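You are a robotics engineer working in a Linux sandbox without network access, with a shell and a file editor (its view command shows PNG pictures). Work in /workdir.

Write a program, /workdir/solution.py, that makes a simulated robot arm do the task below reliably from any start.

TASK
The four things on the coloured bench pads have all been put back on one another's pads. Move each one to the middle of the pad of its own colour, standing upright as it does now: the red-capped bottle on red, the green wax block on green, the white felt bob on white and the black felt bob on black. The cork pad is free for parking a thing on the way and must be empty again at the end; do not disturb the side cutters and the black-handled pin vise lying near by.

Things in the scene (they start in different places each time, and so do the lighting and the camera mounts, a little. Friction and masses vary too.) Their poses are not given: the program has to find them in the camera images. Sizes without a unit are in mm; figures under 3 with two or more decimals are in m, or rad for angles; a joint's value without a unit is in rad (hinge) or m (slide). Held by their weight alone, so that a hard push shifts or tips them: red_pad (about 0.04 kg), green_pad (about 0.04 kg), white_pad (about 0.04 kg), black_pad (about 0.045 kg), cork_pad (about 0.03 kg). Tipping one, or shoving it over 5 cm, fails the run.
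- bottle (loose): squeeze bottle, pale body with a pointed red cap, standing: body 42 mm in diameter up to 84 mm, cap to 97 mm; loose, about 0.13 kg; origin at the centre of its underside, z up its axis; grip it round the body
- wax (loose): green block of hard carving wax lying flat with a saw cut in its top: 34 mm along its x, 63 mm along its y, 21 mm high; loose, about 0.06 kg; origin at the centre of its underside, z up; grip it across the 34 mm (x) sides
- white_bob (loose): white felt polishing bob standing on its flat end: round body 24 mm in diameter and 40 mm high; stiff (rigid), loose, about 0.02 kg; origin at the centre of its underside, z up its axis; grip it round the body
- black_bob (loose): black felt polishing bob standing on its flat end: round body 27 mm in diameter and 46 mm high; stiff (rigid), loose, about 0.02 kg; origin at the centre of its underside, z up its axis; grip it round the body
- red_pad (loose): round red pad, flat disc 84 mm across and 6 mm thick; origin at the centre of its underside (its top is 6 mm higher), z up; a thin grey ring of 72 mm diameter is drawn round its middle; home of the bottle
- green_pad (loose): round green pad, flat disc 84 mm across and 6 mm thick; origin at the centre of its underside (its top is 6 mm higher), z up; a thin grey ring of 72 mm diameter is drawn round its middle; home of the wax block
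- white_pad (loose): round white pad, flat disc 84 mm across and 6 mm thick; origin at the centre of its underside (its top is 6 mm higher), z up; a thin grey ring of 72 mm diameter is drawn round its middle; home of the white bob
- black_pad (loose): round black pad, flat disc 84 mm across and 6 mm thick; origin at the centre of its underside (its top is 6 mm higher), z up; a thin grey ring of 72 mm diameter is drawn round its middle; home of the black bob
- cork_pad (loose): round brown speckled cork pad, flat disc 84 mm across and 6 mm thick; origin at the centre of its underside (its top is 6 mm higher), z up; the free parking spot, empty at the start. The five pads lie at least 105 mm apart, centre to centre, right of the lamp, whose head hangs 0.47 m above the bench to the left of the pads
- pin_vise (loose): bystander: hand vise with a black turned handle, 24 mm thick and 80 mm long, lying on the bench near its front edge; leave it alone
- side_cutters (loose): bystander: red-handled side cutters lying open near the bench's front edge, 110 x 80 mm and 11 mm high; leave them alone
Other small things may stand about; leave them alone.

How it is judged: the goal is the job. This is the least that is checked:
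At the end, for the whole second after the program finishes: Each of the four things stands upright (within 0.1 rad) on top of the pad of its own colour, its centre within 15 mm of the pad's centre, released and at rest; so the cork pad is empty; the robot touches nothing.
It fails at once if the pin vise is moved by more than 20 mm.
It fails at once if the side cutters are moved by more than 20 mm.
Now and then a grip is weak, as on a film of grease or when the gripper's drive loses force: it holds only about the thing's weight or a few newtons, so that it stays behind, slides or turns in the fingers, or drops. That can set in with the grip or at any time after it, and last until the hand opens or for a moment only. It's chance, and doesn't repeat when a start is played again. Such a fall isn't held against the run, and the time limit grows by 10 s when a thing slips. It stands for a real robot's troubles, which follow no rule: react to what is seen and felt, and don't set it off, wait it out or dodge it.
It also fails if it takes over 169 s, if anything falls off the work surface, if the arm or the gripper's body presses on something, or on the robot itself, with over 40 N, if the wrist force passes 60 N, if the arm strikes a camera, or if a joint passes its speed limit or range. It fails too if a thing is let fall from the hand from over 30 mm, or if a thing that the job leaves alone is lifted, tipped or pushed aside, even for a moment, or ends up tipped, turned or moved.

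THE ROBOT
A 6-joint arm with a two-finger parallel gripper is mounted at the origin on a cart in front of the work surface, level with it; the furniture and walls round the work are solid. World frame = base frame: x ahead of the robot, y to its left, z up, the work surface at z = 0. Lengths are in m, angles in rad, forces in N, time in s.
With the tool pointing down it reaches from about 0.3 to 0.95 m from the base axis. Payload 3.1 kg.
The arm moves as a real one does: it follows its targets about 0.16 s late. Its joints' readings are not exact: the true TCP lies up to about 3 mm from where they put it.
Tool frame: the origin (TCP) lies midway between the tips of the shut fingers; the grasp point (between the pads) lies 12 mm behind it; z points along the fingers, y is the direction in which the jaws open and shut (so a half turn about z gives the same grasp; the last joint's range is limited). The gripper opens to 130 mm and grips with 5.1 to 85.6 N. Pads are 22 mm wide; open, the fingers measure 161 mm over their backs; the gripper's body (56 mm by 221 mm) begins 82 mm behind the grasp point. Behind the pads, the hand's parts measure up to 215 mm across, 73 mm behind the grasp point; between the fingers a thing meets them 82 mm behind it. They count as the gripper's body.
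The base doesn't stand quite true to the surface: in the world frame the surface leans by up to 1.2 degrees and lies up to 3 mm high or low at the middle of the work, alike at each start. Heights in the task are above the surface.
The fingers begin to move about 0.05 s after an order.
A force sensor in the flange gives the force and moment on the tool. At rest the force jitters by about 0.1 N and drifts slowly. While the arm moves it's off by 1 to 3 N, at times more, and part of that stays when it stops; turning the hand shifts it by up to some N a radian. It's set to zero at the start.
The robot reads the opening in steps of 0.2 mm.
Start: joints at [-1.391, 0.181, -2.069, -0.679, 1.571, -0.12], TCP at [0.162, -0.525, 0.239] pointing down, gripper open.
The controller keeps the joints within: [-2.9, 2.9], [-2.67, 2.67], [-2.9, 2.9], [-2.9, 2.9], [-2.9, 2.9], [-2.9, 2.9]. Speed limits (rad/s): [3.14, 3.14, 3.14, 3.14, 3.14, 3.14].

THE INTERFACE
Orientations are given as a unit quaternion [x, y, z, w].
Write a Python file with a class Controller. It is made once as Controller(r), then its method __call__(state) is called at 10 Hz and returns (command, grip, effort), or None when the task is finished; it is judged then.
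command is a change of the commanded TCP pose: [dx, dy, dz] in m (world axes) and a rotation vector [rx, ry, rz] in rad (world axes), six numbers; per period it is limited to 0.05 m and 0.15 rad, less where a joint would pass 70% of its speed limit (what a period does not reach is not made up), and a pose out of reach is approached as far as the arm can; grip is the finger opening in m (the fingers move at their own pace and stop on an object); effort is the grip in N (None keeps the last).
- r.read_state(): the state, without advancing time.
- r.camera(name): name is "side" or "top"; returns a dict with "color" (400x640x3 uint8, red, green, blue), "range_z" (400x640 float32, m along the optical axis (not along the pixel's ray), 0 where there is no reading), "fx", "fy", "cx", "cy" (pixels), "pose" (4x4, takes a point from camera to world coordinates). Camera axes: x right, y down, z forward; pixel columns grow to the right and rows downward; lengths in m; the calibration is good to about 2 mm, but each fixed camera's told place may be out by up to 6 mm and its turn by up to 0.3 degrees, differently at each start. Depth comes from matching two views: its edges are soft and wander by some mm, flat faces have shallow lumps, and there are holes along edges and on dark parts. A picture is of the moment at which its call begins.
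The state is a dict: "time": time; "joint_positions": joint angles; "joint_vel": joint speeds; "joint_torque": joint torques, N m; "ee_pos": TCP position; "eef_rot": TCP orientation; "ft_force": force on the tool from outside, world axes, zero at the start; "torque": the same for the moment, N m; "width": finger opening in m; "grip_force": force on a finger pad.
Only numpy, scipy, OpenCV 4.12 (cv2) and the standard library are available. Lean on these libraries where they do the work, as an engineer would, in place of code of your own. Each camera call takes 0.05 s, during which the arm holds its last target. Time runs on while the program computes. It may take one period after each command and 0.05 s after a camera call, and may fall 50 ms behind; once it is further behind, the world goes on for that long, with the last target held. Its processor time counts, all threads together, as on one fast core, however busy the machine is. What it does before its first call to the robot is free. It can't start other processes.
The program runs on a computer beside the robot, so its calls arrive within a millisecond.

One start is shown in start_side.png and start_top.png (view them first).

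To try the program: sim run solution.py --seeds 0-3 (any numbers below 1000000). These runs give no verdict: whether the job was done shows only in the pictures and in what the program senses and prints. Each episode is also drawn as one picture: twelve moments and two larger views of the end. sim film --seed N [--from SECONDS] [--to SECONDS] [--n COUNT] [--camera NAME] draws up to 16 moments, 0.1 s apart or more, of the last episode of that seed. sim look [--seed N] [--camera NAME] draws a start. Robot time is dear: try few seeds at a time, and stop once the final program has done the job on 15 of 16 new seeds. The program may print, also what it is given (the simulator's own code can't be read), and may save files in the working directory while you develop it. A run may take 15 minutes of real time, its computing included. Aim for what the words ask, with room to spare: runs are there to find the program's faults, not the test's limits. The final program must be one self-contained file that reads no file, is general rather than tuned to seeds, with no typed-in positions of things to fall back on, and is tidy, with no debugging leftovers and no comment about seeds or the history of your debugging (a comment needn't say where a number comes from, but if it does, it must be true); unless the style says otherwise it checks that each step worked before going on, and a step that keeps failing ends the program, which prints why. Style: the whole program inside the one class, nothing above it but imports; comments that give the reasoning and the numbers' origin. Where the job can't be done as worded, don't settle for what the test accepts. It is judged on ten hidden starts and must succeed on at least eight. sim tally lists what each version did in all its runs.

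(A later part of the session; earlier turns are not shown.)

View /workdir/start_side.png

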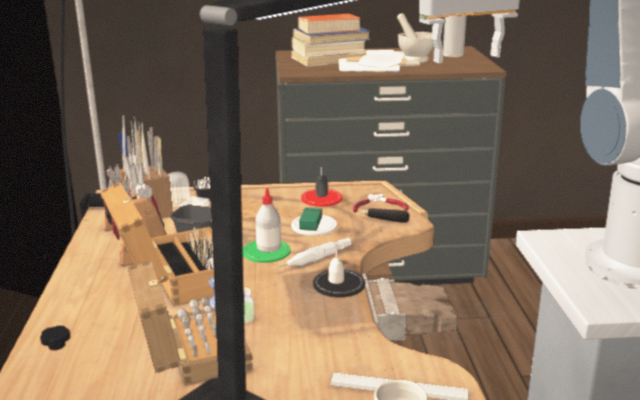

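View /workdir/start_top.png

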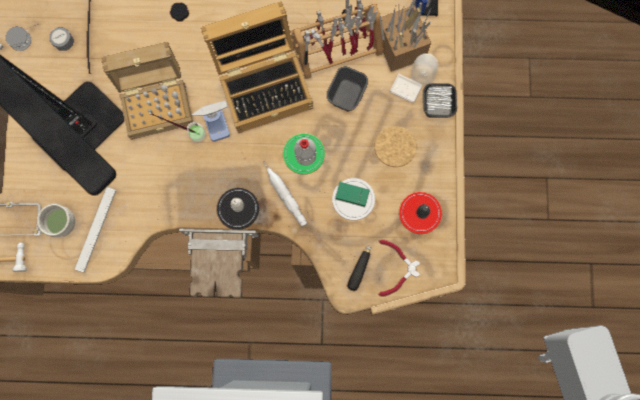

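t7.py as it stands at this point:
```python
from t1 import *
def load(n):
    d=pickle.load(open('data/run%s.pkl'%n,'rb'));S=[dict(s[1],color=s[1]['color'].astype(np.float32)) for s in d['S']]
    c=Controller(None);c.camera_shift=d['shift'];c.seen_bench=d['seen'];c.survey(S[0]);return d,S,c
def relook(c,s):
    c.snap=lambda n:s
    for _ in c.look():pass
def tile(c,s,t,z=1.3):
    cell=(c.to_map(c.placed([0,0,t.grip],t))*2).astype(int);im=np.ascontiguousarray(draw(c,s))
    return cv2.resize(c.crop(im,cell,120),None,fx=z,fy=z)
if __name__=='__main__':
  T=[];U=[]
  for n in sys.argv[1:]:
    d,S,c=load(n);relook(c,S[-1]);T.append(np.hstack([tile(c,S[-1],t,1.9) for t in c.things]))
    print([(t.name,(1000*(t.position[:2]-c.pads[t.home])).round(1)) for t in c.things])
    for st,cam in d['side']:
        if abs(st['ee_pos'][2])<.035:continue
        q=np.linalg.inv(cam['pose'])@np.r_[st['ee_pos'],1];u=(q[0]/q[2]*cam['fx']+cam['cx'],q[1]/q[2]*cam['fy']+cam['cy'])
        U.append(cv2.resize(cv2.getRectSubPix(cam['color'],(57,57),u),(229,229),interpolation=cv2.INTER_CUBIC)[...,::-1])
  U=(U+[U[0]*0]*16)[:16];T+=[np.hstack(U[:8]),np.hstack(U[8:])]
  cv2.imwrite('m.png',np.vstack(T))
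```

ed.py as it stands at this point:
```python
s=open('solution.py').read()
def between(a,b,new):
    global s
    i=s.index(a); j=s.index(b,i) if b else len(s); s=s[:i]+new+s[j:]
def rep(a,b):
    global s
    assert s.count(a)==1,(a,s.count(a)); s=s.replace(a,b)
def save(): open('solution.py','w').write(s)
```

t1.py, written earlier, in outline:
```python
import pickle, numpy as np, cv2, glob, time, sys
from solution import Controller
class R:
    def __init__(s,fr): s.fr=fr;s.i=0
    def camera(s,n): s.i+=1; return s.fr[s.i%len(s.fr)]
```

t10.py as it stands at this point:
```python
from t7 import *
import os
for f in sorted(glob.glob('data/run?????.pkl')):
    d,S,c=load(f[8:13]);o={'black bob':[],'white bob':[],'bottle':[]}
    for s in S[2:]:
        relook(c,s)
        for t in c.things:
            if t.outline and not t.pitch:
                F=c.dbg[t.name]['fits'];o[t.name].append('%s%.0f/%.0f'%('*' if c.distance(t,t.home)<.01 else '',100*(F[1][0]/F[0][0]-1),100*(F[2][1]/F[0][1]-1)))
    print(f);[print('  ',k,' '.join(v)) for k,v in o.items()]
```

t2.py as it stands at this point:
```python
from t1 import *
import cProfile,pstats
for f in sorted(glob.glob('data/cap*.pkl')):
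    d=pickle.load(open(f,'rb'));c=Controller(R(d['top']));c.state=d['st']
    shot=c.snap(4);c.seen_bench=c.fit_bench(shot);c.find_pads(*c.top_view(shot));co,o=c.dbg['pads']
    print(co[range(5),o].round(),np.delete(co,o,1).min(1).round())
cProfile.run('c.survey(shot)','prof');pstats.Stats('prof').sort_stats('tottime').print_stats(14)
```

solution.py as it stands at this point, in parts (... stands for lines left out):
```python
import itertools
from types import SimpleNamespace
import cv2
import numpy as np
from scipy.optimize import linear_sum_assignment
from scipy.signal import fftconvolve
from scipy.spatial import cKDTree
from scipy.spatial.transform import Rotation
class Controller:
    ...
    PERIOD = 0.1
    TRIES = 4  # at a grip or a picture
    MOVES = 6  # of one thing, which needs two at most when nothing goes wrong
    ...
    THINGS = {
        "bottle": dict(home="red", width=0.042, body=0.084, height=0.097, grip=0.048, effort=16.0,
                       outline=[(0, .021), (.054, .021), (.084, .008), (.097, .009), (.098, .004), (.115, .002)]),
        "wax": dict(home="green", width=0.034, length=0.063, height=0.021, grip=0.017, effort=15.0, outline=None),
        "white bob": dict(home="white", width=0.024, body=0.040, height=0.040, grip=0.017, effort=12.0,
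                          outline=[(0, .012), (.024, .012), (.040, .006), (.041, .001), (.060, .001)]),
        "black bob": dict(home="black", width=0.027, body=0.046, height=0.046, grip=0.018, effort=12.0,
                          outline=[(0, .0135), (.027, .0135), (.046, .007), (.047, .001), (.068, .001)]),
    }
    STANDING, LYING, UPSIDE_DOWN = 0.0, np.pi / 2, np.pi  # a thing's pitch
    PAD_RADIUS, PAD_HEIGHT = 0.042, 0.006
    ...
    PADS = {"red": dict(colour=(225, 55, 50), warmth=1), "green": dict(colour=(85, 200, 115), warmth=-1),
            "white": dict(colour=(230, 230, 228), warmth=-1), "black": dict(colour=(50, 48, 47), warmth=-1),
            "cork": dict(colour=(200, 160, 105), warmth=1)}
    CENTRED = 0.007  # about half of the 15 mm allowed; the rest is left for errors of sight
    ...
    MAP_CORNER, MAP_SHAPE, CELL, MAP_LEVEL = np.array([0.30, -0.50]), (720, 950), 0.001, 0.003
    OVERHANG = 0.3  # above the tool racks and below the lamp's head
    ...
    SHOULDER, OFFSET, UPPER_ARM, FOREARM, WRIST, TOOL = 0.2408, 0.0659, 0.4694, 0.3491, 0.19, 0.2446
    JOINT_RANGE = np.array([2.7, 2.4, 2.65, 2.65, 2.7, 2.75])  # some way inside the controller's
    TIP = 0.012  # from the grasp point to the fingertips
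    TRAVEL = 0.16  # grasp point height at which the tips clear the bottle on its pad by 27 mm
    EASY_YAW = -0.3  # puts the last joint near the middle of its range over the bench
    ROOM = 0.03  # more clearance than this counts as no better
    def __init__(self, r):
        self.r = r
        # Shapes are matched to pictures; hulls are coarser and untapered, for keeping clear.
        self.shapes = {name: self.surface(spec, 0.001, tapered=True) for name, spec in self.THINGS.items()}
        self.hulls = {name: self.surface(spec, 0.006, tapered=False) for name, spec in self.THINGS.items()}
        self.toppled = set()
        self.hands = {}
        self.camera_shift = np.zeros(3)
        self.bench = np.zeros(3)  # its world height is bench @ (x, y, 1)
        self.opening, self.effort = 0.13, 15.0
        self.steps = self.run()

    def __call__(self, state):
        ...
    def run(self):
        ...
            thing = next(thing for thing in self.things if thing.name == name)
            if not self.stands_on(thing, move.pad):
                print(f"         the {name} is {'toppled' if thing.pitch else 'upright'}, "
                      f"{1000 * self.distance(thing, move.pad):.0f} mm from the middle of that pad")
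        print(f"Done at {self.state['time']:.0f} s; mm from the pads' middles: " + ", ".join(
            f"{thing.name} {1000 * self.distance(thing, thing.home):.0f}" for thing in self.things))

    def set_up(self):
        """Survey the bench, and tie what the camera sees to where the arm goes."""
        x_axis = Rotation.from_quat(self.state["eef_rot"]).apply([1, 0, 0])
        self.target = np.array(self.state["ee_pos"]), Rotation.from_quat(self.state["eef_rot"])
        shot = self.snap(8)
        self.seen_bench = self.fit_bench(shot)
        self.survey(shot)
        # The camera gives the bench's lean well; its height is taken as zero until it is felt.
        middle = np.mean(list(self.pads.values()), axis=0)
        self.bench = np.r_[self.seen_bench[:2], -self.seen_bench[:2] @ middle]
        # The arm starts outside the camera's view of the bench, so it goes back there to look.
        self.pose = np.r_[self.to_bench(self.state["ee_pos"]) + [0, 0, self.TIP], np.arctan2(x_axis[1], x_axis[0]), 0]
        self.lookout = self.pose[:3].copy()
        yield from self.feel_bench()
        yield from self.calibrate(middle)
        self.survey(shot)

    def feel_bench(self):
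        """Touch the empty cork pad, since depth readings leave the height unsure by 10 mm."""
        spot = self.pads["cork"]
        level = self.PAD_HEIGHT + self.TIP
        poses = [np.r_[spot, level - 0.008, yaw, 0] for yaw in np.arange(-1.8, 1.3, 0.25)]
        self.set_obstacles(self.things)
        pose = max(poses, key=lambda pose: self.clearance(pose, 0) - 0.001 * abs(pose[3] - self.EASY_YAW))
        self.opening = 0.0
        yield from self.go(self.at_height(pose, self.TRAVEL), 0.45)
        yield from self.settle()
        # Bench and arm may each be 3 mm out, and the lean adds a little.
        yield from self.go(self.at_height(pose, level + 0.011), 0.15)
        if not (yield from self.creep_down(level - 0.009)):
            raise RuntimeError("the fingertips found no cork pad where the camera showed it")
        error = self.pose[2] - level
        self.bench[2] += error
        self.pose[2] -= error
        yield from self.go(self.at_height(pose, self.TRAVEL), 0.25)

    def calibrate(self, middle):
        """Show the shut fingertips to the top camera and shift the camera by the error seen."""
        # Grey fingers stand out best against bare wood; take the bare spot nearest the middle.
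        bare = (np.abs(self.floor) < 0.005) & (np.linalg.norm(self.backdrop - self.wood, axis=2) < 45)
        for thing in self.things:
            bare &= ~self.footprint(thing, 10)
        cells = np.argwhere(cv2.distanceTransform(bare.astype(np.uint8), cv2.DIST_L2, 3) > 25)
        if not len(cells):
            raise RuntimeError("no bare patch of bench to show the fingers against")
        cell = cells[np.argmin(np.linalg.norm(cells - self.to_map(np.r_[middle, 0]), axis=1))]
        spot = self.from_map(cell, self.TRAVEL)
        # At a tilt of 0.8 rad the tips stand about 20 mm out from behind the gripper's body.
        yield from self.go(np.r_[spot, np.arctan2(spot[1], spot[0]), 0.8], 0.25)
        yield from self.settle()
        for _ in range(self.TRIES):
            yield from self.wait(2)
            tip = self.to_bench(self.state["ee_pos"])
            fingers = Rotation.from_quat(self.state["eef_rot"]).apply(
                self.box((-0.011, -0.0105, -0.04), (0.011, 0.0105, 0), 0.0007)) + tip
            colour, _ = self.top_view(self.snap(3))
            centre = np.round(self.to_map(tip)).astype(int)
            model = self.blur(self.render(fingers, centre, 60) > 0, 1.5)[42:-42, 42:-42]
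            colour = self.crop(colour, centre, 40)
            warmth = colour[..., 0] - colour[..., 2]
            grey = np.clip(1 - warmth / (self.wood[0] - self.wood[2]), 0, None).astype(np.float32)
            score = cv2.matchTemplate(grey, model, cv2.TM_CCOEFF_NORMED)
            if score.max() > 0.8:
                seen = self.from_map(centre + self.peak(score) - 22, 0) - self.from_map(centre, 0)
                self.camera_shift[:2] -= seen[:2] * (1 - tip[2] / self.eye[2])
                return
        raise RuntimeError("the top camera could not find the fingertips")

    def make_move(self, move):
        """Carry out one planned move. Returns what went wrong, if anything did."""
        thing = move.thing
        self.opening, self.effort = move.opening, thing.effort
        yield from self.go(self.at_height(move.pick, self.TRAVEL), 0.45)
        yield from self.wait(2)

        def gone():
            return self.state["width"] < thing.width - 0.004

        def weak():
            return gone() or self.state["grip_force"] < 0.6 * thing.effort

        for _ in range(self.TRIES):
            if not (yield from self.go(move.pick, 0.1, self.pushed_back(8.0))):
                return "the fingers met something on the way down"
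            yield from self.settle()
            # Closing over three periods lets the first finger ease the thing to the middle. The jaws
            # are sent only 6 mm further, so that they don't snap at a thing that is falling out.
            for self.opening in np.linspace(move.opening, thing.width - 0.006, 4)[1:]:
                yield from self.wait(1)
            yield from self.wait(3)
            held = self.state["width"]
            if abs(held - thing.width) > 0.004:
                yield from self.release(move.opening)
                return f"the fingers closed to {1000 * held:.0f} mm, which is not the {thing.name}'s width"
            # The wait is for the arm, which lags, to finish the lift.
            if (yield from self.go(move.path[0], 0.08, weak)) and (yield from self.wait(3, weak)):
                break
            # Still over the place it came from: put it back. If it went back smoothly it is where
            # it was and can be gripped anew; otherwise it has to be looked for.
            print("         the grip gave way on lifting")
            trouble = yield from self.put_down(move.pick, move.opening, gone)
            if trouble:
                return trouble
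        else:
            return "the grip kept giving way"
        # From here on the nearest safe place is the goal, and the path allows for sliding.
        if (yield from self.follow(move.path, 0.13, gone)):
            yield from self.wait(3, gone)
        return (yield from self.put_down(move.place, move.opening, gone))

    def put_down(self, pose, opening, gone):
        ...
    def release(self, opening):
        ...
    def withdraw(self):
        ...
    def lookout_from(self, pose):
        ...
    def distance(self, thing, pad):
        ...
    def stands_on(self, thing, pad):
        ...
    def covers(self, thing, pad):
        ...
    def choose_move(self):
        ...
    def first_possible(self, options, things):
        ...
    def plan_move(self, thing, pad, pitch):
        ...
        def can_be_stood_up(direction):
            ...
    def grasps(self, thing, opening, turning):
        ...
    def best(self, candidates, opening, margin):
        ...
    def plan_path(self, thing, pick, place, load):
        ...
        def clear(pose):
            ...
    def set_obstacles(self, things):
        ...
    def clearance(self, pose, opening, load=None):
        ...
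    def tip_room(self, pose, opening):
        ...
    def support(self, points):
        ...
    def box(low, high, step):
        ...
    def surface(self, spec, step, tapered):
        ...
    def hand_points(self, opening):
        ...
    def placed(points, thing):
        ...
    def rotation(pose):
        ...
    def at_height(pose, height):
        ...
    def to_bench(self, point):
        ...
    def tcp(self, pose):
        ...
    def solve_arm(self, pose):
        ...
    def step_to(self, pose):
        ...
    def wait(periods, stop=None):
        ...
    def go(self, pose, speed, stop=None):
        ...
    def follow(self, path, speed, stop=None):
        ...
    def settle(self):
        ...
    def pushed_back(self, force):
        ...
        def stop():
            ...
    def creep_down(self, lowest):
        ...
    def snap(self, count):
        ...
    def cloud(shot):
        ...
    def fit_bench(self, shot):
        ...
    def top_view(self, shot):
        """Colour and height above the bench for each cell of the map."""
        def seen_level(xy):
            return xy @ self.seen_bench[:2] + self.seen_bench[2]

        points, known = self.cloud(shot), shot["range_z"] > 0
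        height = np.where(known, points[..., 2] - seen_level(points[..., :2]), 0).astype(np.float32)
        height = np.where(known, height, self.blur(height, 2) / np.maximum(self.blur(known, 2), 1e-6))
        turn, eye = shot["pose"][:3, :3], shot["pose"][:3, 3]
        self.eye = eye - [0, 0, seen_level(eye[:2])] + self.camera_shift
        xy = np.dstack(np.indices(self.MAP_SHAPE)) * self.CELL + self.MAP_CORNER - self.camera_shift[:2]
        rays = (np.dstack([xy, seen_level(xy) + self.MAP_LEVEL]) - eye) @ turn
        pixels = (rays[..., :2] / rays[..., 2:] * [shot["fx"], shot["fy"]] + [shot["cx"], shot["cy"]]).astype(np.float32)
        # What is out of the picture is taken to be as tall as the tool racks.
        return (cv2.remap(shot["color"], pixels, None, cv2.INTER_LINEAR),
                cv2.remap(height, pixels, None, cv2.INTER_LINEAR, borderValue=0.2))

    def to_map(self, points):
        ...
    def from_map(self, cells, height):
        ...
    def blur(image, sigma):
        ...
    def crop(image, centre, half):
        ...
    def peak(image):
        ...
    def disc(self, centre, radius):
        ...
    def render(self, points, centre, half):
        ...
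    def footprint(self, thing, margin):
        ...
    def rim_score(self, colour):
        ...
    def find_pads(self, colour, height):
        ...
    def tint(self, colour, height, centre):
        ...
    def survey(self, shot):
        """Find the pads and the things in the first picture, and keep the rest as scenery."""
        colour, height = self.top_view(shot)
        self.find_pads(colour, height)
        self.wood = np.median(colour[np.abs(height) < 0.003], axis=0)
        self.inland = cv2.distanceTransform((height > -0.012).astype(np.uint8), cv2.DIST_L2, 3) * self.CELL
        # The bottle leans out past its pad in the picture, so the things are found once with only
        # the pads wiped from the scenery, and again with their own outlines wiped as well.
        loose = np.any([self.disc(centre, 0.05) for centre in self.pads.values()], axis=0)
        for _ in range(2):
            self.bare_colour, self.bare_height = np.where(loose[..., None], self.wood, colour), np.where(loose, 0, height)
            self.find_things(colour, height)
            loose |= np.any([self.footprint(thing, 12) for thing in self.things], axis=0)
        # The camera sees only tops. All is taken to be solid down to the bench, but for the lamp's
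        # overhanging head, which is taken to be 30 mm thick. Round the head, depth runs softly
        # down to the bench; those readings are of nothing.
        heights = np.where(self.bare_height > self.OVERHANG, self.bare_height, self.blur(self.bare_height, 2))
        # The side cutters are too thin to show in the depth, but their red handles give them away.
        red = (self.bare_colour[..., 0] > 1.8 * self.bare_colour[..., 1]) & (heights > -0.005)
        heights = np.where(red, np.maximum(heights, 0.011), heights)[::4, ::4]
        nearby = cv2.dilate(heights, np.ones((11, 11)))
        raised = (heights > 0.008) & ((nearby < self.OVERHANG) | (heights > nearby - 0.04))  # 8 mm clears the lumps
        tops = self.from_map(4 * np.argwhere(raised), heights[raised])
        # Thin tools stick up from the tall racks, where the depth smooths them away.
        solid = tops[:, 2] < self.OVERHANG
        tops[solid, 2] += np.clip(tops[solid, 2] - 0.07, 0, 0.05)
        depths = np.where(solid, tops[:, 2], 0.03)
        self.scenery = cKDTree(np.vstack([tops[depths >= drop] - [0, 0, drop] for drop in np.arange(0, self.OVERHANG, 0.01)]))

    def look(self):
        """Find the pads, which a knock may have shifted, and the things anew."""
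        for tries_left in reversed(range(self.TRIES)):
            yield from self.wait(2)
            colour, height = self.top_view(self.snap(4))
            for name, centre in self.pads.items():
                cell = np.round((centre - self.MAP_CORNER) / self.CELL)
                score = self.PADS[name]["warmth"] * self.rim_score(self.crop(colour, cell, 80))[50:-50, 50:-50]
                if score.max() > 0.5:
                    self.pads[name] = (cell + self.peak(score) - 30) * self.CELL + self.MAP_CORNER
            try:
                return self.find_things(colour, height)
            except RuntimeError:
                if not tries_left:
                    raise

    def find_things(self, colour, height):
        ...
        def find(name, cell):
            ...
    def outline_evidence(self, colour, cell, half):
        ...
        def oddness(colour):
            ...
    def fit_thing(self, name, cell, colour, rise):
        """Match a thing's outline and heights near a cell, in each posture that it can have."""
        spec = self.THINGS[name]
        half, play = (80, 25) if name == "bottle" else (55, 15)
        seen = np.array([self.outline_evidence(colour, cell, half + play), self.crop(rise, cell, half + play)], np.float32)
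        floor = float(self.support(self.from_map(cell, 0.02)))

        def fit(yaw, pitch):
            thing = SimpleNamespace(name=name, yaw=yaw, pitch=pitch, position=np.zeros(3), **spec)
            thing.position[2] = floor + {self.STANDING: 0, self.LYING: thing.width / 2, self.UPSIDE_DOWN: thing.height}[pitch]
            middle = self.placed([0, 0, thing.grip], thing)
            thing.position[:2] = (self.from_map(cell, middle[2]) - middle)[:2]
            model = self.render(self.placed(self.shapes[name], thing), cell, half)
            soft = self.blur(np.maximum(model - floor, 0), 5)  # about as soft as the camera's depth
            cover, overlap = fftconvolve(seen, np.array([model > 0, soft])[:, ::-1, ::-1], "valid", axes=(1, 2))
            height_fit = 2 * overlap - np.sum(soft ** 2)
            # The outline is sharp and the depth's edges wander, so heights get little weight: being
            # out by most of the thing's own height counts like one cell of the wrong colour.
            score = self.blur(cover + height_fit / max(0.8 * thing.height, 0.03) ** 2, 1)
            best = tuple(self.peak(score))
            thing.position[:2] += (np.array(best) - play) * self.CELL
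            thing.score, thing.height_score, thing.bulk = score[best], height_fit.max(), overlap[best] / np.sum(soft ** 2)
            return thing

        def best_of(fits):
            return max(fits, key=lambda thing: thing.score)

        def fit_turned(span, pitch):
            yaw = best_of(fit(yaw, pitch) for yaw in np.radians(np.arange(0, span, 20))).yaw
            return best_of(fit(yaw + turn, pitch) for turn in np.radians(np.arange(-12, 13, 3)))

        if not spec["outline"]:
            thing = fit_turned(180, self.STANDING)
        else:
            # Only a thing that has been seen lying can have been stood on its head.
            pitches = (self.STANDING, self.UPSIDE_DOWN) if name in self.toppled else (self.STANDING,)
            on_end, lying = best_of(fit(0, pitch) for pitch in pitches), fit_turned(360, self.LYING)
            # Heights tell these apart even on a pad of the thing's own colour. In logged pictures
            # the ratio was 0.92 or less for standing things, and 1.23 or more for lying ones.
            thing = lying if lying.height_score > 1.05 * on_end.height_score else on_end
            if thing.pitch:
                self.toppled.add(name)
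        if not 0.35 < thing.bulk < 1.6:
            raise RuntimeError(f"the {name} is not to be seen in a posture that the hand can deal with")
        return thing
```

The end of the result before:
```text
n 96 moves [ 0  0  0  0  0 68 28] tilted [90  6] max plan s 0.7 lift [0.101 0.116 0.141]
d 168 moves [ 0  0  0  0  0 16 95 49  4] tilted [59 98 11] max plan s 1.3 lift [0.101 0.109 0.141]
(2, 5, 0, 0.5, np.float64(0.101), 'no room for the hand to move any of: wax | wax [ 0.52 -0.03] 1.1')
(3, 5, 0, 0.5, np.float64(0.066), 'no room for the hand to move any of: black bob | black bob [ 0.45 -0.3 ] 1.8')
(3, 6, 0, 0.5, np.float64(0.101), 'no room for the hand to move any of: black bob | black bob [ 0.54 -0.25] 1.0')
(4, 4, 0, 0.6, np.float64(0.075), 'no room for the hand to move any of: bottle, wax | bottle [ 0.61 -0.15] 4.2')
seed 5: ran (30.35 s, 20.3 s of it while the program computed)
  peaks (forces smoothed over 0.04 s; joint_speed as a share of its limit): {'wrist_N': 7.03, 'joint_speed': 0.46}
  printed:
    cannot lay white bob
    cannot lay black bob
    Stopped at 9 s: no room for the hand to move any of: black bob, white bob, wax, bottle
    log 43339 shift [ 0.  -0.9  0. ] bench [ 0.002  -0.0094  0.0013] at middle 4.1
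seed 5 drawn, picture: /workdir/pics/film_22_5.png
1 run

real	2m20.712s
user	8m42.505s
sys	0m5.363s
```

```bash
cd /workdir; cat > t11.py <<'E'
from t7 import *
for f in sorted(glob.glob('data/run?????.pkl')):
    d,S,c=load(f[8:13]);c.bench=d['bench'];c.set_obstacles(c.things)
    l=[l for l in d['L'] if abs(l[1][4]-.8)<1e-6][-1];Q=np.array([l[0]['joint_positions'] for l in d['L']])
    print(f,l[1],l[0]['joint_positions'].round(2),c.clearance(l[1],0),'max',abs(Q).max(0).round(2))
for r in (.5,.54,.58,.62):
  print(r,[c.solve_arm(np.array([r,0,.16,0,t])).joints[2:4].round(2) for t in (.7,.8)])
E
python3 t11.py; sed -n 268,575p solution.py
```

```text
data/run14469.pkl [ 0.5291 -0.1645  0.16   -0.3015  0.8   ] [-0.47  0.95 -2.58 -2.76  1.69 -0.12] 0.0 max [1.39 0.95 2.61 2.76 2.35 1.89]
data/run43339.pkl [ 0.4974 -0.1368  0.16   -0.2684  0.8   ] [-0.46  1.   -2.68 -2.9   1.7  -0.13] 0.0 max [1.39 1.   2.69 2.9  1.7  0.19]
data/run64763.pkl [ 0.5013 -0.1393  0.16   -0.2711  0.8   ] [-0.46  1.   -2.68 -2.9   1.7  -0.13] 0.0 max [1.39 1.   2.69 2.9  1.7  1.13]
data/run64771.pkl [ 0.4924 -0.1429  0.16   -0.2824  0.8   ] [-0.47  0.99 -2.69 -2.9   1.71 -0.13] 0.0 max [1.39 0.99 2.69 2.9  1.73 1.65]
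data/run64780.pkl [ 0.5374 -0.1703  0.16   -0.3069  0.8   ] [-0.47  0.94 -2.55 -2.72  1.69 -0.12] 0.0 max [1.39 1.02 2.65 2.72 2.36 1.9 ]
data/run81524.pkl [ 0.4892 -0.1377  0.16   -0.2744  0.8   ] [-0.47  0.99 -2.7  -2.9   1.71 -0.13] 0.0 max [1.39 0.99 2.7  2.9  1.82 2.09]
0.5 [array([-2.75, -2.81]), array([-2.75, -3.05])]
0.54 [array([-2.62, -2.6 ]), array([-2.62, -2.83])]
0.58 [array([-2.51, -2.45]), array([-2.51, -2.65])]
0.62 [array([-2.39, -2.32]), array([-2.39, -2.51])]
                    any(other is not thing and self.covers(thing, other.home) for other in astray)]
        # One move turns a thing by a right angle at most. One that is upside down, or that lies
        # where a slanted hand can't get at it, is first laid flat in a handier way.
        options = [option for option in options if option[0].pitch != self.UPSIDE_DOWN]
        options += [(thing, pad, self.LYING) for thing in astray if thing.pitch for pad in self.pads]
        move = self.first_possible(options, self.things)
        # Failing all that, a neighbour has to make way, even one that is already home.
        for blocker in self.things:
            if not move:
                freed = self.first_possible([option for option in options if option[0] is not blocker],
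                                            [thing for thing in self.things if thing is not blocker])
                spare = [pad for pad in self.pads if freed and pad != freed.pad and not self.covers(blocker, pad)]
                move = self.first_possible([(blocker, pad, self.STANDING) for pad in spare if not blocker.pitch], self.things)
        if not move:
            raise RuntimeError("no room for the hand to move any of: " + ", ".join(thing.name for thing in astray))
        return move

    def first_possible(self, options, things):
        """The plan for the first (thing, pad, pitch) that can be done among these things."""
        for thing, pad, pitch in options:
            others = [other for other in things if other is not thing]
            if not any(self.covers(other, pad) for other in others):
                self.set_obstacles(others)
                move = self.plan_move(thing, pad, pitch)
                if move:
                    return move
        return None

    def plan_move(self, thing, pad, pitch):
        """The grasp, set-down and path that leave most room, or None if there are none."""
        points, middle = self.placed(self.hulls[thing.name], thing), self.placed([0, 0, thing.grip], thing)
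        goal = np.r_[self.pads[pad], self.PAD_HEIGHT + (thing.width / 2 if pitch else thing.grip)]
        axis = (middle - thing.position) / thing.grip
        turning = pitch != thing.pitch

        def can_be_stood_up(direction):
            laid = SimpleNamespace(**{**vars(thing), "position": goal - thing.grip * direction, "pitch": self.LYING,
                                      "yaw": np.arctan2(direction[1], direction[0])})
            return next(self.best(self.grasps(laid, opening, True), opening, 0.012), None) is not None

        # The fingers open 13 mm wide of the thing on each side; in a tight spot less will do.
        for opening, margin in ((thing.width + 0.026, 0.01), (thing.width + 0.012, 0.004)):
            for pick in itertools.islice(self.best(self.grasps(thing, opening, turning), opening, margin), 4):
                hand = self.rotation(pick).inv()
                tilt = pick[4] - turning * np.sign(pick[4]) * np.pi / 2
                places = []
                for turn in np.arange(-12, 13) * np.pi / 12:
                    place = np.r_[0, 0, 0, pick[3] + turn, tilt]
                    place[:3] = goal - self.rotation(place).apply(hand.apply(middle - pick[:3]))
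                    rise = max(0, 0.003 - self.tip_room(place, opening))
                    place[2] += rise
                    places.append((rise + 0.003 * abs(turn), place))
                useful = (place for place in self.best(places, opening, margin)
                          if not pitch or can_be_stood_up(self.rotation(place).apply(hand.apply(axis))))
                for place in itertools.islice(useful, 2):
                    path = self.plan_path(thing, pick, place, hand.apply(points - pick[:3]))
                    if path is not None:
                        return SimpleNamespace(thing=thing, pad=pad, pitch=pitch, opening=opening,
                                               pick=pick, place=place, path=path)
        return None

    def grasps(self, thing, opening, turning):
        """Candidate (cost, pose) pairs; a cost is the clearance worth giving up to avoid it."""
        any_yaw = thing.outline and thing.pitch != self.LYING
        yaws = np.arange(-7, 6) * np.pi / 12 if any_yaw else thing.yaw + np.arange(-3, 3) * np.pi
        # The right angle of a turn is shared between picking up and setting down. Otherwise a tilt
        # only serves to swing the long body of the gripper away from a tall neighbour.
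        tilts = np.radians([30, 37, 45, 53, 60] if turning else [0, 17, 32])
        candidates = []
        for yaw, tilt in itertools.product(yaws[np.abs(yaws) < 3.5], np.union1d(tilts, -tilts)):
            if turning and thing.pitch == self.LYING and tilt * np.cos(yaw - thing.yaw) > 0:
                continue  # the fingers must point toward the base, or it would be stood on its head
            pose = np.r_[self.placed([0, 0, thing.grip], thing), yaw, tilt]
            rise = max(0, 0.003 - self.tip_room(pose, opening))
            pose[2] += rise
            slant = 0.01 * abs(abs(tilt) - np.pi / 4) if turning else 0.04 * abs(tilt)
            candidates.append((slant + rise + 0.002 * abs(yaw - self.EASY_YAW), pose))
        return candidates

    def best(self, candidates, opening, margin):
        """Best first, the candidates that are clear of everything by a margin, as are the ways there and back."""
        rooms = [(self.clearance(pose, opening), cost, pose) for cost, pose in candidates]
        for room, _, pose in sorted(rooms, key=lambda entry: entry[1] - entry[0]):
            above = self.at_height(pose, self.TRAVEL)
            legs = (pose, above), (above, self.pose), (above, self.lookout_from(above))
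            if room > margin and all(self.clearance(point, opening) > margin
                                     for start, end in legs for point in np.linspace(start, end, 8, endpoint=False)):
                yield pose

    def plan_path(self, thing, pick, place, load):
        """A level, bowed path, as low and as far from the bench's edge as may be, so that a fall
        does little harm. Sliding can't be felt until the thing is out of the fingers, so the path
        is also clear, by 10 mm instead of 18, for a thing that hangs by its very top."""
        sag = thing.height - thing.grip + self.TIP - 0.008
        t = np.linspace(0, 1, 21)[:, None]
        along = place[:2] - pick[:2]
        across = np.array([-along[1], along[0], 0, 0, 0]) / max(np.linalg.norm(along), 0.05)
        paths = []
        for lift, bow in itertools.product(sag + 0.013 + np.array([0, .01, .02, .035, .05, .08, .12]), np.linspace(-0.09, 0.09, 7)):
            path = pick + t * (place - pick) + 4 * t * (1 - t) * bow * across
            path[:, 2] = max(pick[2], place[2]) + lift
            cells = np.clip((path[:, :2] - self.MAP_CORNER) / self.CELL, 0, np.array(self.MAP_SHAPE) - 1).astype(int)
            paths.append((lift + 0.2 * abs(bow) + 3 * np.mean(np.maximum(0.08 - self.inland[tuple(cells.T)], 0)), path))

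        def clear(pose):
            points = self.rotation(pose).apply(load) + pose[:3]
            return self.clearance(pose, thing.width, np.vstack([points, points - [0, 0, sag]])) > 0.018

        return next((path for _, path in sorted(paths, key=lambda pair: pair[0]) if all(map(clear, path))), None)

    def set_obstacles(self, things):
        self.neighbours = cKDTree(np.vstack([self.placed(self.hulls[thing.name], thing) for thing in things]))

    def clearance(self, pose, opening, load=None):
        """Least distance from the hand, its load and the arm to anything else; 0 if out of range."""
        arm = self.solve_arm(pose)
        if arm is None or np.any(np.abs(arm.joints) > self.JOINT_RANGE):
            return 0.0
        points = self.rotation(pose).apply(self.hand_points(opening)) + pose[:3]
        room = min(self.ROOM, np.min(arm.spine[:, 2] - arm.radii))
        if load is not None:
            points, room = np.vstack([points, load]), min(room, load[:, 2].min())
        for tree in (self.scenery, self.neighbours):
            room = min(room, tree.query(points, distance_upper_bound=self.ROOM)[0].min(),
                       np.min(tree.query(arm.spine, distance_upper_bound=0.1)[0] - arm.radii))
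        return room

    def tip_room(self, pose, opening):
        """Height of the hand's lowest part over the bench or the pad below it."""
        points = self.rotation(pose).apply(self.hand_points(opening)) + pose[:3]
        return np.min(points[:, 2] - self.support(points))

    def support(self, points):
        """Height of whatever a thing would rest on below these points: a pad or the bench."""
        gaps = np.linalg.norm(np.asarray(points)[..., None, :2] - list(self.pads.values()), axis=-1)
        return self.PAD_HEIGHT * (gaps.min(axis=-1) < self.PAD_RADIUS)

    # ------------------------------------------------------------------ geometry

    @staticmethod
    def box(low, high, step):
        """Points on the faces of a box."""
        axes = [np.linspace(a, b, max(2, round((b - a) / step) + 1)) for a, b in zip(low, high)]
        points = np.stack(np.meshgrid(*axes), axis=-1).reshape(-1, 3)
        return points[np.any((points == low) | (points == high), axis=1)]

    def surface(self, spec, step, tapered):
        """Points on a thing, from the middle of its underside; the wax's length is along x."""
        half = spec["width"] / 2
        if spec["outline"] is None:
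            return self.box((-spec["length"] / 2, -half, 0), (spec["length"] / 2, half, spec["height"]), step)
        outline = spec["outline"]
        if not tapered:
            outline = [(0, half), (spec["body"], half)] + [point for point in outline if point[0] >= spec["body"]]
        outline = np.array([(0, 0), *outline])
        run = np.r_[0, np.cumsum(np.linalg.norm(np.diff(outline, axis=0), axis=1))]
        rings = []
        for s in np.union1d(np.arange(0, run[-1], step), run):
            height, radius = np.interp(s, run, outline[:, 0]), np.interp(s, run, outline[:, 1])
            angle = np.linspace(0, 2 * np.pi, int(2 * np.pi * radius / step) + 2)[1:]
            rings.append(np.c_[radius * np.cos(angle), radius * np.sin(angle), np.full_like(angle, height)])
        return np.vstack(rings)

    def hand_points(self, opening):
        """Points on the hand, from the grasp point. Sizes are the task's, but for the
        fingertips' thickness and the body's length, which were measured in the pictures."""
        if opening not in self.hands:
            y = opening / 2
            finger = np.vstack([self.box((-0.011, y, -0.012), (0.011, y + 0.0105, self.TIP), 0.008),
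                                self.box((-0.011, y, -0.073), (0.011, y + 0.0155, -0.02), 0.011)])
            slides = self.box((-0.028, -y - 0.0425, -0.082), (0.028, y + 0.0425, -0.073), 0.011)
            body = self.box((-0.028, -0.1105, -0.195), (0.028, 0.1105, -0.082), 0.014)
            self.hands[opening] = np.vstack([finger, finger * [1, -1, 1], slides, body])
        return self.hands[opening]

    @staticmethod
    def placed(points, thing):
        return Rotation.from_euler("ZY", [thing.yaw, thing.pitch]).apply(points) + thing.position

    @staticmethod
    def rotation(pose):
        return Rotation.from_euler("ZYX", [pose[3], -pose[4], np.pi])

    @staticmethod
    def at_height(pose, height):
        return np.r_[pose[:2], height, pose[3:]]

    def to_bench(self, point):
        return point - np.array([0, 0, self.bench @ np.r_[point[:2], 1]])

    def tcp(self, pose):
        """World position and rotation of the TCP for a hand pose."""
        rotation = self.rotation(pose)
        point = pose[:3] + rotation.apply([0, 0, self.TIP])
        return point + [0, 0, self.bench @ np.r_[point[:2], 1]], rotation

    def solve_arm(self, pose):
        """Elbow-up joint angles and balls that cover the arm; None if out of reach."""
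        point, rotation = self.tcp(pose)
        x, y, z = rotation.as_matrix().T
        wrist = point - self.TOOL * z
        base = np.arctan2(wrist[1], wrist[0]) - np.arcsin(self.OFFSET / np.hypot(*wrist[:2]))
        out, left = np.array([np.cos(base), np.sin(base), 0]), np.array([-np.sin(base), np.cos(base), 0])
        link = np.cross(z, left)
        link /= np.linalg.norm(link)
        knuckle = wrist - self.WRIST * link
        reach, rise = knuckle @ out, knuckle[2] - self.SHOULDER
        cosine = (reach ** 2 + rise ** 2 - self.UPPER_ARM ** 2 - self.FOREARM ** 2) / (2 * self.UPPER_ARM * self.FOREARM)
        if abs(cosine) > 0.97:
            return None
        bend = np.arccos(cosine)
        lean = np.arctan2(reach, rise) - np.arctan2(self.FOREARM * np.sin(bend), self.UPPER_ARM + self.FOREARM * cosine)
        # The last joint undoes the hand's yaw, which tells on which turn it is.
        roll = base - pose[3]
        roll += (np.arctan2(-y @ link, x @ link) - roll + np.pi) % (2 * np.pi) - np.pi
        joints = np.array([base, lean, -bend, np.arctan2(link @ out, link[2]) - lean - bend, np.arccos(-z @ left), roll])
        elbow = self.UPPER_ARM * np.sin(lean) * out + [0, 0, self.SHOULDER + self.UPPER_ARM * np.cos(lean)]
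        # The links and housings as rods, with sideways offsets and radii (35 and 52 mm, here with
        # 10 mm or more added) measured in depth pictures of the arm.
        rods = ((wrist + 0.04 * z, wrist - 0.03 * z, 0.045), (wrist, knuckle, 0.045),
                (knuckle, knuckle - 0.09 * left, 0.045), (knuckle - 0.045 * left, elbow + 0.02 * left, 0.05),
                (elbow + 0.03 * left, elbow + 0.135 * left, 0.065),
                (elbow + 0.09 * left, 0.09 * left + [0, 0, self.SHOULDER], 0.065))
        starts, ends, radii = map(np.array, zip(*rods))
        return SimpleNamespace(joints=joints, spine=np.linspace(starts, ends, 12).reshape(-1, 3), radii=np.tile(radii, 12))

    # ------------------------------------------------------------------ motion

    def step_to(self, pose):
        """The command that brings the commanded pose to this hand pose."""
        (point, rotation), (last_point, last_rotation) = self.tcp(pose), self.target
        self.pose, self.target = np.array(pose), (point, rotation)
        return np.r_[point - last_point, (rotation * last_rotation.inv()).as_rotvec()]

    @staticmethod
    def wait(periods, stop=None):
        """Hold still. Returns False if stop() cut it short."""
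        for _ in range(periods):
            yield np.zeros(6)
            if stop and stop():
                return False
        return True

    def go(self, pose, speed, stop=None):
        return (yield from self.follow(np.linspace(self.pose, pose, 11), speed, stop))

    def follow(self, path, speed, stop=None):
        """Run along a path, with ramps at both ends. Returns False if stop() cut it short."""
        arms = [self.solve_arm(pose) for pose in path]
        if None in arms:
            raise RuntimeError("a pose on the way is out of reach")
        # Turns stay under the limits past which the controller drops part of a command:
        # 1.5 rad/s for the hand and 2.2 rad/s for a joint.
        legs = np.diff(path, axis=0)
        times = np.r_[0, np.cumsum(np.max([
            np.linalg.norm(legs[:, :3], axis=1) / speed, np.linalg.norm(legs[:, 3:], axis=1) / 1.2,
            np.abs(np.diff([arm.joints for arm in arms], axis=0)).max(axis=1) / 1.5], axis=0))]
        ramp = 5 if speed > 0.25 else 3
        count = int(np.ceil(times[-1] / self.PERIOD)) + ramp - 1
        shares = np.minimum(ramp, np.minimum(np.arange(1, count + 1), np.arange(count, 0, -1)))
        for time in times[-1] * np.cumsum(shares) / shares.sum():
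            yield self.step_to([np.interp(time, times, column) for column in path.T])
            if stop and stop():
                return False
        return True

    def settle(self):
        """Let the arm come to rest, then take out what error is left in its pose."""
        yield from self.wait(3)
        if not (yield from self.wait(8, lambda: np.abs(self.state["joint_vel"]).max() < 0.008)):
            point, rotation = self.target
            yield np.r_[point - self.state["ee_pos"],
                        (rotation * Rotation.from_quat(self.state["eef_rot"]).inv()).as_rotvec()]

    def pushed_back(self, force):
        """A stop test for descents. The sensor's offset changes with the pose, so only a rise
        from now counts. On contact the command is taken back to where the arm got to."""
        rest = self.state["ft_force"][2]

        def stop():
            if self.state["ft_force"][2] - rest < force:
                return False
            self.pose[2] = self.to_bench(self.state["ee_pos"])[2] + self.TIP * np.cos(self.pose[4])
            return True
        return stop

    def creep_down(self, lowest):
        """Sink at 10 mm/s until something is felt, at most to this height. Returns whether it was."""
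        yield from self.settle()
        touched = not (yield from self.go(self.at_height(self.pose, lowest), 0.01, self.pushed_back(2.5)))
        yield self.step_to(self.pose)
        return touched

    # ------------------------------------------------------------------ sight

    def snap(self, count):
        """The mean of some top pictures; one alone has about 4 mm of depth noise."""
        frames = [self.r.camera("top") for _ in range(count)]
        depths = np.array([frame["range_z"] for frame in frames])
        return dict(frames[0], color=np.mean([frame["color"] for frame in frames], axis=0, dtype=np.float32),
                    range_z=depths.sum(axis=0) / np.maximum((depths > 0).sum(axis=0), 1))

    @staticmethod
    def cloud(shot):
        depth = shot["range_z"]
        v, u = np.indices(depth.shape)
        rays = np.dstack([(u - shot["cx"]) / shot["fx"], (v - shot["cy"]) / shot["fy"], np.ones_like(depth)])
        return (rays * depth[..., None]) @ shot["pose"][:3, :3].T + shot["pose"][:3, 3]
```

```bash
cd /workdir; cat > ed11.py <<'E'
from ed import *
between('    def set_up(','    def make_move(','''    def set_up(self):
        """Survey the bench, and tie what the camera sees to where the arm goes."""
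        point, rotation = self.target = np.array(self.state["ee_pos"]), Rotation.from_quat(self.state["eef_rot"])
        shot = self.snap(8)
        self.seen_bench = self.fit_bench(shot)
        self.survey(shot)
        self.set_obstacles(self.things)
        # The camera gives the bench's lean well; its height is taken as zero until it is felt.
        middle = np.mean(list(self.pads.values()), axis=0)
        self.bench = np.r_[self.seen_bench[:2], -self.seen_bench[:2] @ middle]
        # The arm starts outside the camera's view of the bench, so it goes back there to look.
        self.lookout = self.to_bench(point) + [0, 0, self.TIP]
        self.pose = np.r_[self.lookout, rotation.as_euler("ZYX")[0], 0]
        yield from self.feel_bench()
        yield from self.calibrate(self.showing_pose(middle))
        self.survey(shot)

    def feel_bench(self):
        """Touch the empty cork pad, since depth readings leave the height unsure by 10 mm."""
        level = self.PAD_HEIGHT + self.TIP
        poses = [(0.002 * abs(turn), np.r_[self.pads["cork"], level, self.EASY_YAW + turn, 0])
                 for turn in np.arange(-6, 7) * np.pi / 12]
        pose = next(self.best(poses, 0.0, 0.01), None)
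        if pose is None:
            raise RuntimeError("no room for the hand over the cork pad")
        self.opening = 0.0
        yield from self.go(self.at_height(pose, self.TRAVEL), 0.45)
        yield from self.settle()
        # Bench and arm may each be 3 mm out; the search spans twice their sum either way.
        yield from self.go(self.at_height(pose, level + 0.012), 0.15)
        if not (yield from self.creep_down(level - 0.012)):
            raise RuntimeError("the fingertips found no cork pad where the camera showed it")
        error = self.pose[2] - level
        self.bench[2] += error
        self.pose[2] -= error
        yield from self.go(self.at_height(pose, self.TRAVEL), 0.25)

    def showing_pose(self, middle):
        """A pose near the middle of the pads in which the top camera sees the grey fingertips
        against bare wood. A tilt of 0.8 rad brings them out from behind the gripper's body."""
        bare = (np.abs(self.floor) < 0.005) & (np.linalg.norm(self.backdrop - self.wood, axis=2) < 45)
        for thing in self.things:
            bare &= ~self.footprint(thing, 10)
        cells = 10 * np.argwhere(cv2.distanceTransform(bare.astype(np.uint8), cv2.DIST_L2, 3)[::10, ::10] > 25)
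        tips = self.from_map(cells, np.full(len(cells), self.TRAVEL - self.TIP))
        poses = []
        for tip in tips:
            pose = np.r_[tip, np.arctan2(tip[1], tip[0]), 0.8]
            pose[:3] -= self.rotation(pose).apply([0, 0, self.TIP])
            poses.append((0.2 * np.linalg.norm(tip[:2] - middle), pose))
        pose = next(self.best([entry for entry in poses if entry[0] < 0.04], 0.0, 0.01), None)
        if pose is None:
            raise RuntimeError("no bare patch of bench to show the fingers against")
        return pose

    def calibrate(self, pose):
        """Show the shut fingertips to the top camera and shift the camera by the error seen."""
        half, play = 18, 22  # cells; the told pose is good to 6 mm and 0.3 degrees, or 13 mm here
        yield from self.go(pose, 0.25)
        yield from self.settle()
        for _ in range(self.TRIES):
            yield from self.wait(2)
            tip = self.to_bench(self.state["ee_pos"])
            cell = np.round(self.to_map(tip))
            fingers = self.box((-0.011, -0.0105, -0.04), (0.011, 0.0105, 0), 0.0007)
            fingers = Rotation.from_quat(self.state["eef_rot"]).apply(fingers) + tip
            model = self.crop(self.blur(self.render(fingers, cell, 60) > 0, 1.5), (60, 60), half)
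            colour = self.crop(self.top_view(self.snap(3))[0], cell, half + play)
            score = cv2.matchTemplate(colour[..., 2] - colour[..., 0], model, cv2.TM_CCOEFF_NORMED)
            if score.max() > 0.8:
                seen = self.from_map(cell + self.peak(score) - play, tip[2])
                self.camera_shift += self.from_map(cell, tip[2]) - seen
                return
        raise RuntimeError("the top camera could not find the fingertips")

''')
rep('''                move = self.first_possible([(blocker, pad, self.STANDING) for pad in spare if not blocker.pitch], self.things)
''','''                if not blocker.pitch:
                    move = self.first_possible([(blocker, pad, self.STANDING) for pad in spare], self.things)
''')
rep('''        for lift, bow in itertools.product(sag + 0.013 + np.array([0, .01, .02, .035, .05, .08, .12]), np.linspace(-0.09, 0.09, 7)):
''','''        lifts = sag + 0.013 + np.array([0, 0.01, 0.02, 0.035, 0.05, 0.08, 0.12])
        for lift, bow in itertools.product(lifts, np.linspace(-0.09, 0.09, 7)):
''')
rep('''            cells = np.clip((path[:, :2] - self.MAP_CORNER) / self.CELL, 0, np.array(self.MAP_SHAPE) - 1).astype(int)
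            paths.append((lift + 0.2 * abs(bow) + 3 * np.mean(np.maximum(0.08 - self.inland[tuple(cells.T)], 0)), path))
''','''            cells = np.clip((path[:, :2] - self.MAP_CORNER) / self.CELL, 0, np.array(self.MAP_SHAPE) - 1).astype(int)
            brink = np.mean(np.maximum(0.08 - self.inland[tuple(cells.T)], 0))
            paths.append((lift + 0.2 * abs(bow) + 3 * brink, path))
''')
rep('''        cosine = (reach ** 2 + rise ** 2 - self.UPPER_ARM ** 2 - self.FOREARM ** 2) / (2 * self.UPPER_ARM * self.FOREARM)
''','''        upper, fore = self.UPPER_ARM, self.FOREARM
        cosine = (reach ** 2 + rise ** 2 - upper ** 2 - fore ** 2) / (2 * upper * fore)
''')
rep("np.arctan2(self.FOREARM * np.sin(bend), self.UPPER_ARM + self.FOREARM * cosine)","np.arctan2(fore * np.sin(bend), upper + fore * cosine)")
rep('''        joints = np.array([base, lean, -bend, np.arctan2(link @ out, link[2]) - lean - bend, np.arccos(-z @ left), roll])
        elbow = self.UPPER_ARM * np.sin(lean) * out + [0, 0, self.SHOULDER + self.UPPER_ARM * np.cos(lean)]
''','''        nod = np.arctan2(link @ out, link[2]) - lean - bend
        joints = np.array([base, lean, -bend, nod, np.arccos(-z @ left), roll])
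        elbow = upper * np.sin(lean) * out + [0, 0, self.SHOULDER + upper * np.cos(lean)]
''')
rep('''        return SimpleNamespace(joints=joints, spine=np.linspace(starts, ends, 12).reshape(-1, 3), radii=np.tile(radii, 12))
''','''        spine = np.linspace(starts, ends, 12).reshape(-1, 3)
        return SimpleNamespace(joints=joints, spine=spine, radii=np.tile(radii, 12))
''')
rep('''        pixels = (rays[..., :2] / rays[..., 2:] * [shot["fx"], shot["fy"]] + [shot["cx"], shot["cy"]]).astype(np.float32)
''','''        pixels = np.float32(rays[..., :2] / rays[..., 2:] * [shot["fx"], shot["fy"]] + [shot["cx"], shot["cy"]])
''')
rep('''            self.bare_colour, self.bare_height = np.where(loose[..., None], self.wood, colour), np.where(loose, 0, height)
''','''            self.bare_colour = np.where(loose[..., None], self.wood, colour)
            self.bare_height = np.where(loose, 0, height)
''')
between("        # The camera sees only tops.","    def look(",'''        self.scenery = cKDTree(self.scenery_points())

    def scenery_points(self):
        """Points, 4 mm apart across and 10 mm apart upward, that fill all that is to be left alone."""
        heights = np.where(self.bare_height > self.OVERHANG, self.bare_height, self.blur(self.bare_height, 2))
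        # The side cutters are too thin to show in the depth, but their red handles give them away.
        red = (self.bare_colour[..., 0] > 1.8 * self.bare_colour[..., 1]) & (heights > -0.005)
        heights = np.where(red, np.maximum(heights, 0.011), heights)[::4, ::4]
        # Below 8 mm are the depth's lumps. Round the lamp's head the depth runs softly down to
        # the bench, and those readings are of nothing.
        nearby = cv2.dilate(heights, np.ones((11, 11)))
        raised = (heights > 0.008) & ((nearby < self.OVERHANG) | (heights > nearby - 0.04))
        tops = self.from_map(4 * np.argwhere(raised), heights[raised])
        # Thin tools stick up from the tall racks, where the depth smooths them away.
        solid = tops[:, 2] < self.OVERHANG
        tops[solid, 2] += np.clip(tops[solid, 2] - 0.07, 0, 0.05)
        # The camera sees only tops. All is taken to be solid down to the bench, but for the lamp's
        # overhanging head, which is taken to be 30 mm thick.
        depths = np.where(solid, tops[:, 2], 0.03)
        return np.vstack([tops[depths >= drop] - [0, 0, drop] for drop in np.arange(0, self.OVERHANG, 0.01)])

''')
rep('''        seen = np.array([self.outline_evidence(colour, cell, half + play), self.crop(rise, cell, half + play)], np.float32)
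''','''        seen = np.float32([self.outline_evidence(colour, cell, half + play), self.crop(rise, cell, half + play)])
''')
rep('''            thing.position[2] = floor + {self.STANDING: 0, self.LYING: thing.width / 2, self.UPSIDE_DOWN: thing.height}[pitch]
''','''            base = {self.STANDING: 0, self.LYING: thing.width / 2, self.UPSIDE_DOWN: thing.height}
            thing.position[2] = floor + base[pitch]
''')
rep('''            thing.score, thing.height_score, thing.bulk = score[best], height_fit.max(), overlap[best] / np.sum(soft ** 2)
''','''            thing.score, thing.height_score = score[best], height_fit.max()
            thing.bulk = overlap[best] / np.sum(soft ** 2)  # the height seen, as a share of that expected
''')
rep('''                cell = np.round((centre - self.MAP_CORNER) / self.CELL)
                score = self.PADS[name]["warmth"] * self.rim_score(self.crop(colour, cell, 80))[50:-50, 50:-50]
                if score.max() > 0.5:
                    self.pads[name] = (cell + self.peak(score) - 30) * self.CELL + self.MAP_CORNER
''','''                cell, play = np.round((centre - self.MAP_CORNER) / self.CELL), 30
                score = self.PADS[name]["warmth"] * self.rim_score(self.crop(colour, cell, play + 50))[50:-50, 50:-50]
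                if score.max() > 0.5:  # otherwise too much of the rim is hidden, and the last place stands
                    self.pads[name] = (cell + self.peak(score) - play) * self.CELL + self.MAP_CORNER
''')
rep("        self.toppled = set()\n        self.hands = {}\n","        self.toppled = set()  # names of the things that have been seen lying\n        self.hands = {}  # points on the hand, by opening\n")
save()
E
python3 ed11.py; awk 'length>120{print FILENAME": "FNR}' solution.py
cat > t12.py <<'E'
from t1 import *
for f in sorted(glob.glob('data/cap*.pkl')):
    d=pickle.load(open(f,'rb'));c=Controller(R(d['top']));c.state=d['st'];g=c.set_up();next(g)
    mid=np.mean(list(c.pads.values()),0);c.pose=np.r_[c.pads['cork'],.16,-.3,0];t=time.process_time();p=c.showing_pose(mid);t=time.process_time()-t;c.pose=p
    m=c.choose_move();print(p,c.solve_arm(p).joints.round(2),'%.2f'%t,m.thing.name,m.pick)
E
python3 t12.py; (cat solution.py wrap.txt lay.txt; echo "LAY=[('white bob',(.60,-.205)),('black bob','here')]") > devlay.py; sim run devlay.py --seeds 5
```

```text
seed 5: ran (120.62 s, 5.67 s of it while the program computed)
  peaks (forces smoothed over 0.04 s; joint_speed as a share of its limit): {'wrist_N': 10.47, 'joint_speed': 0.47}
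  printed:
          pick [ 0.61  -0.118  0.025  0.262  0.785] place [ 0.602 -0.204  0.021  0.262 -0.785] via [ 0.606 -0.161  0.1  ]
    LAY white bob (0.6, -0.205) None
        [('bottle', 0.0, 0), ('wax', 0.0, np.float64(1.15)), ('black bob', 0.0, 0), ('white bob', 1.6, np.float64(0.24))]
          pick [ 0.489 -0.352  0.025  0.785  0.785] place [ 0.49  -0.353  0.025 -1.047 -0.785] via [ 0.489 -0.352  0.105]
    LAY black bob here None
        [('bottle', 0.0, 0), ('wax', 0.0, np.float64(1.15)), ('black bob', 1.6, np.float64(5.24)), ('white bob', 1.6, np.float64(0.24))]
     40.4 s: wax to the green pad
          pick [0.504 0.025 0.023 1.152 0.   ] place [ 0.608 -0.113  0.023  1.152  0.   ] via [ 0.604 -0.008  0.054]
     54.9 s: white bob to the white pad
          pick [ 0.6   -0.205  0.019  0.244 -0.785] place [0.505 0.021 0.025 1.03  0.785] via [ 0.58 -0.08  0.1 ]
             the grip gave way on lifting
     75.2 s: black bob to the cork pad
          pick [ 0.488 -0.35   0.025 -1.047 -0.785] place [ 0.515 -0.195  0.025 -2.094  0.785] via [ 0.501 -0.273  0.08 ]
     90.6 s: bottle to the red pad
          pick [ 0.627 -0.288  0.054 -0.262  0.   ] place [ 0.488 -0.346  0.054 -0.262  0.   ] via [ 0.557 -0.317  0.12 ]
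    104.7 s: black bob to the black pad
          pick [ 0.511 -0.2    0.024 -0.785  0.   ] place [ 0.63  -0.291  0.024 -0.785  0.   ] via [ 0.57  -0.246  0.069]
    Done at 118 s; mm from the pads' middles: bottle 2, wax 1, black bob 2, white bob 3
    log 37587 shift [0. 0. 0.] bench [ 0.002  -0.0094  0.0012] at middle 4.0
seed 5 drawn, picture: /workdir/pics/film_23_5.png
1 run
Traceback (most recent call last):
  File "/workdir/t12.py", line 4, in <module>
    mid=np.mean(list(c.pads.values()),0);c.pose=np.r_[c.pads['cork'],.16,-.3,0];t=time.process_time();p=c.showing_pose(mid);t=time.process_time()-t;c.pose=p
                                                                                                        ~~~~~~~~~~~~~~^^^^^
  File "/workdir/solution.py", line 160, in showing_pose
    raise RuntimeError("no bare patch of bench to show the fingers against")
RuntimeError: no bare patch of bench to show the fingers against
```

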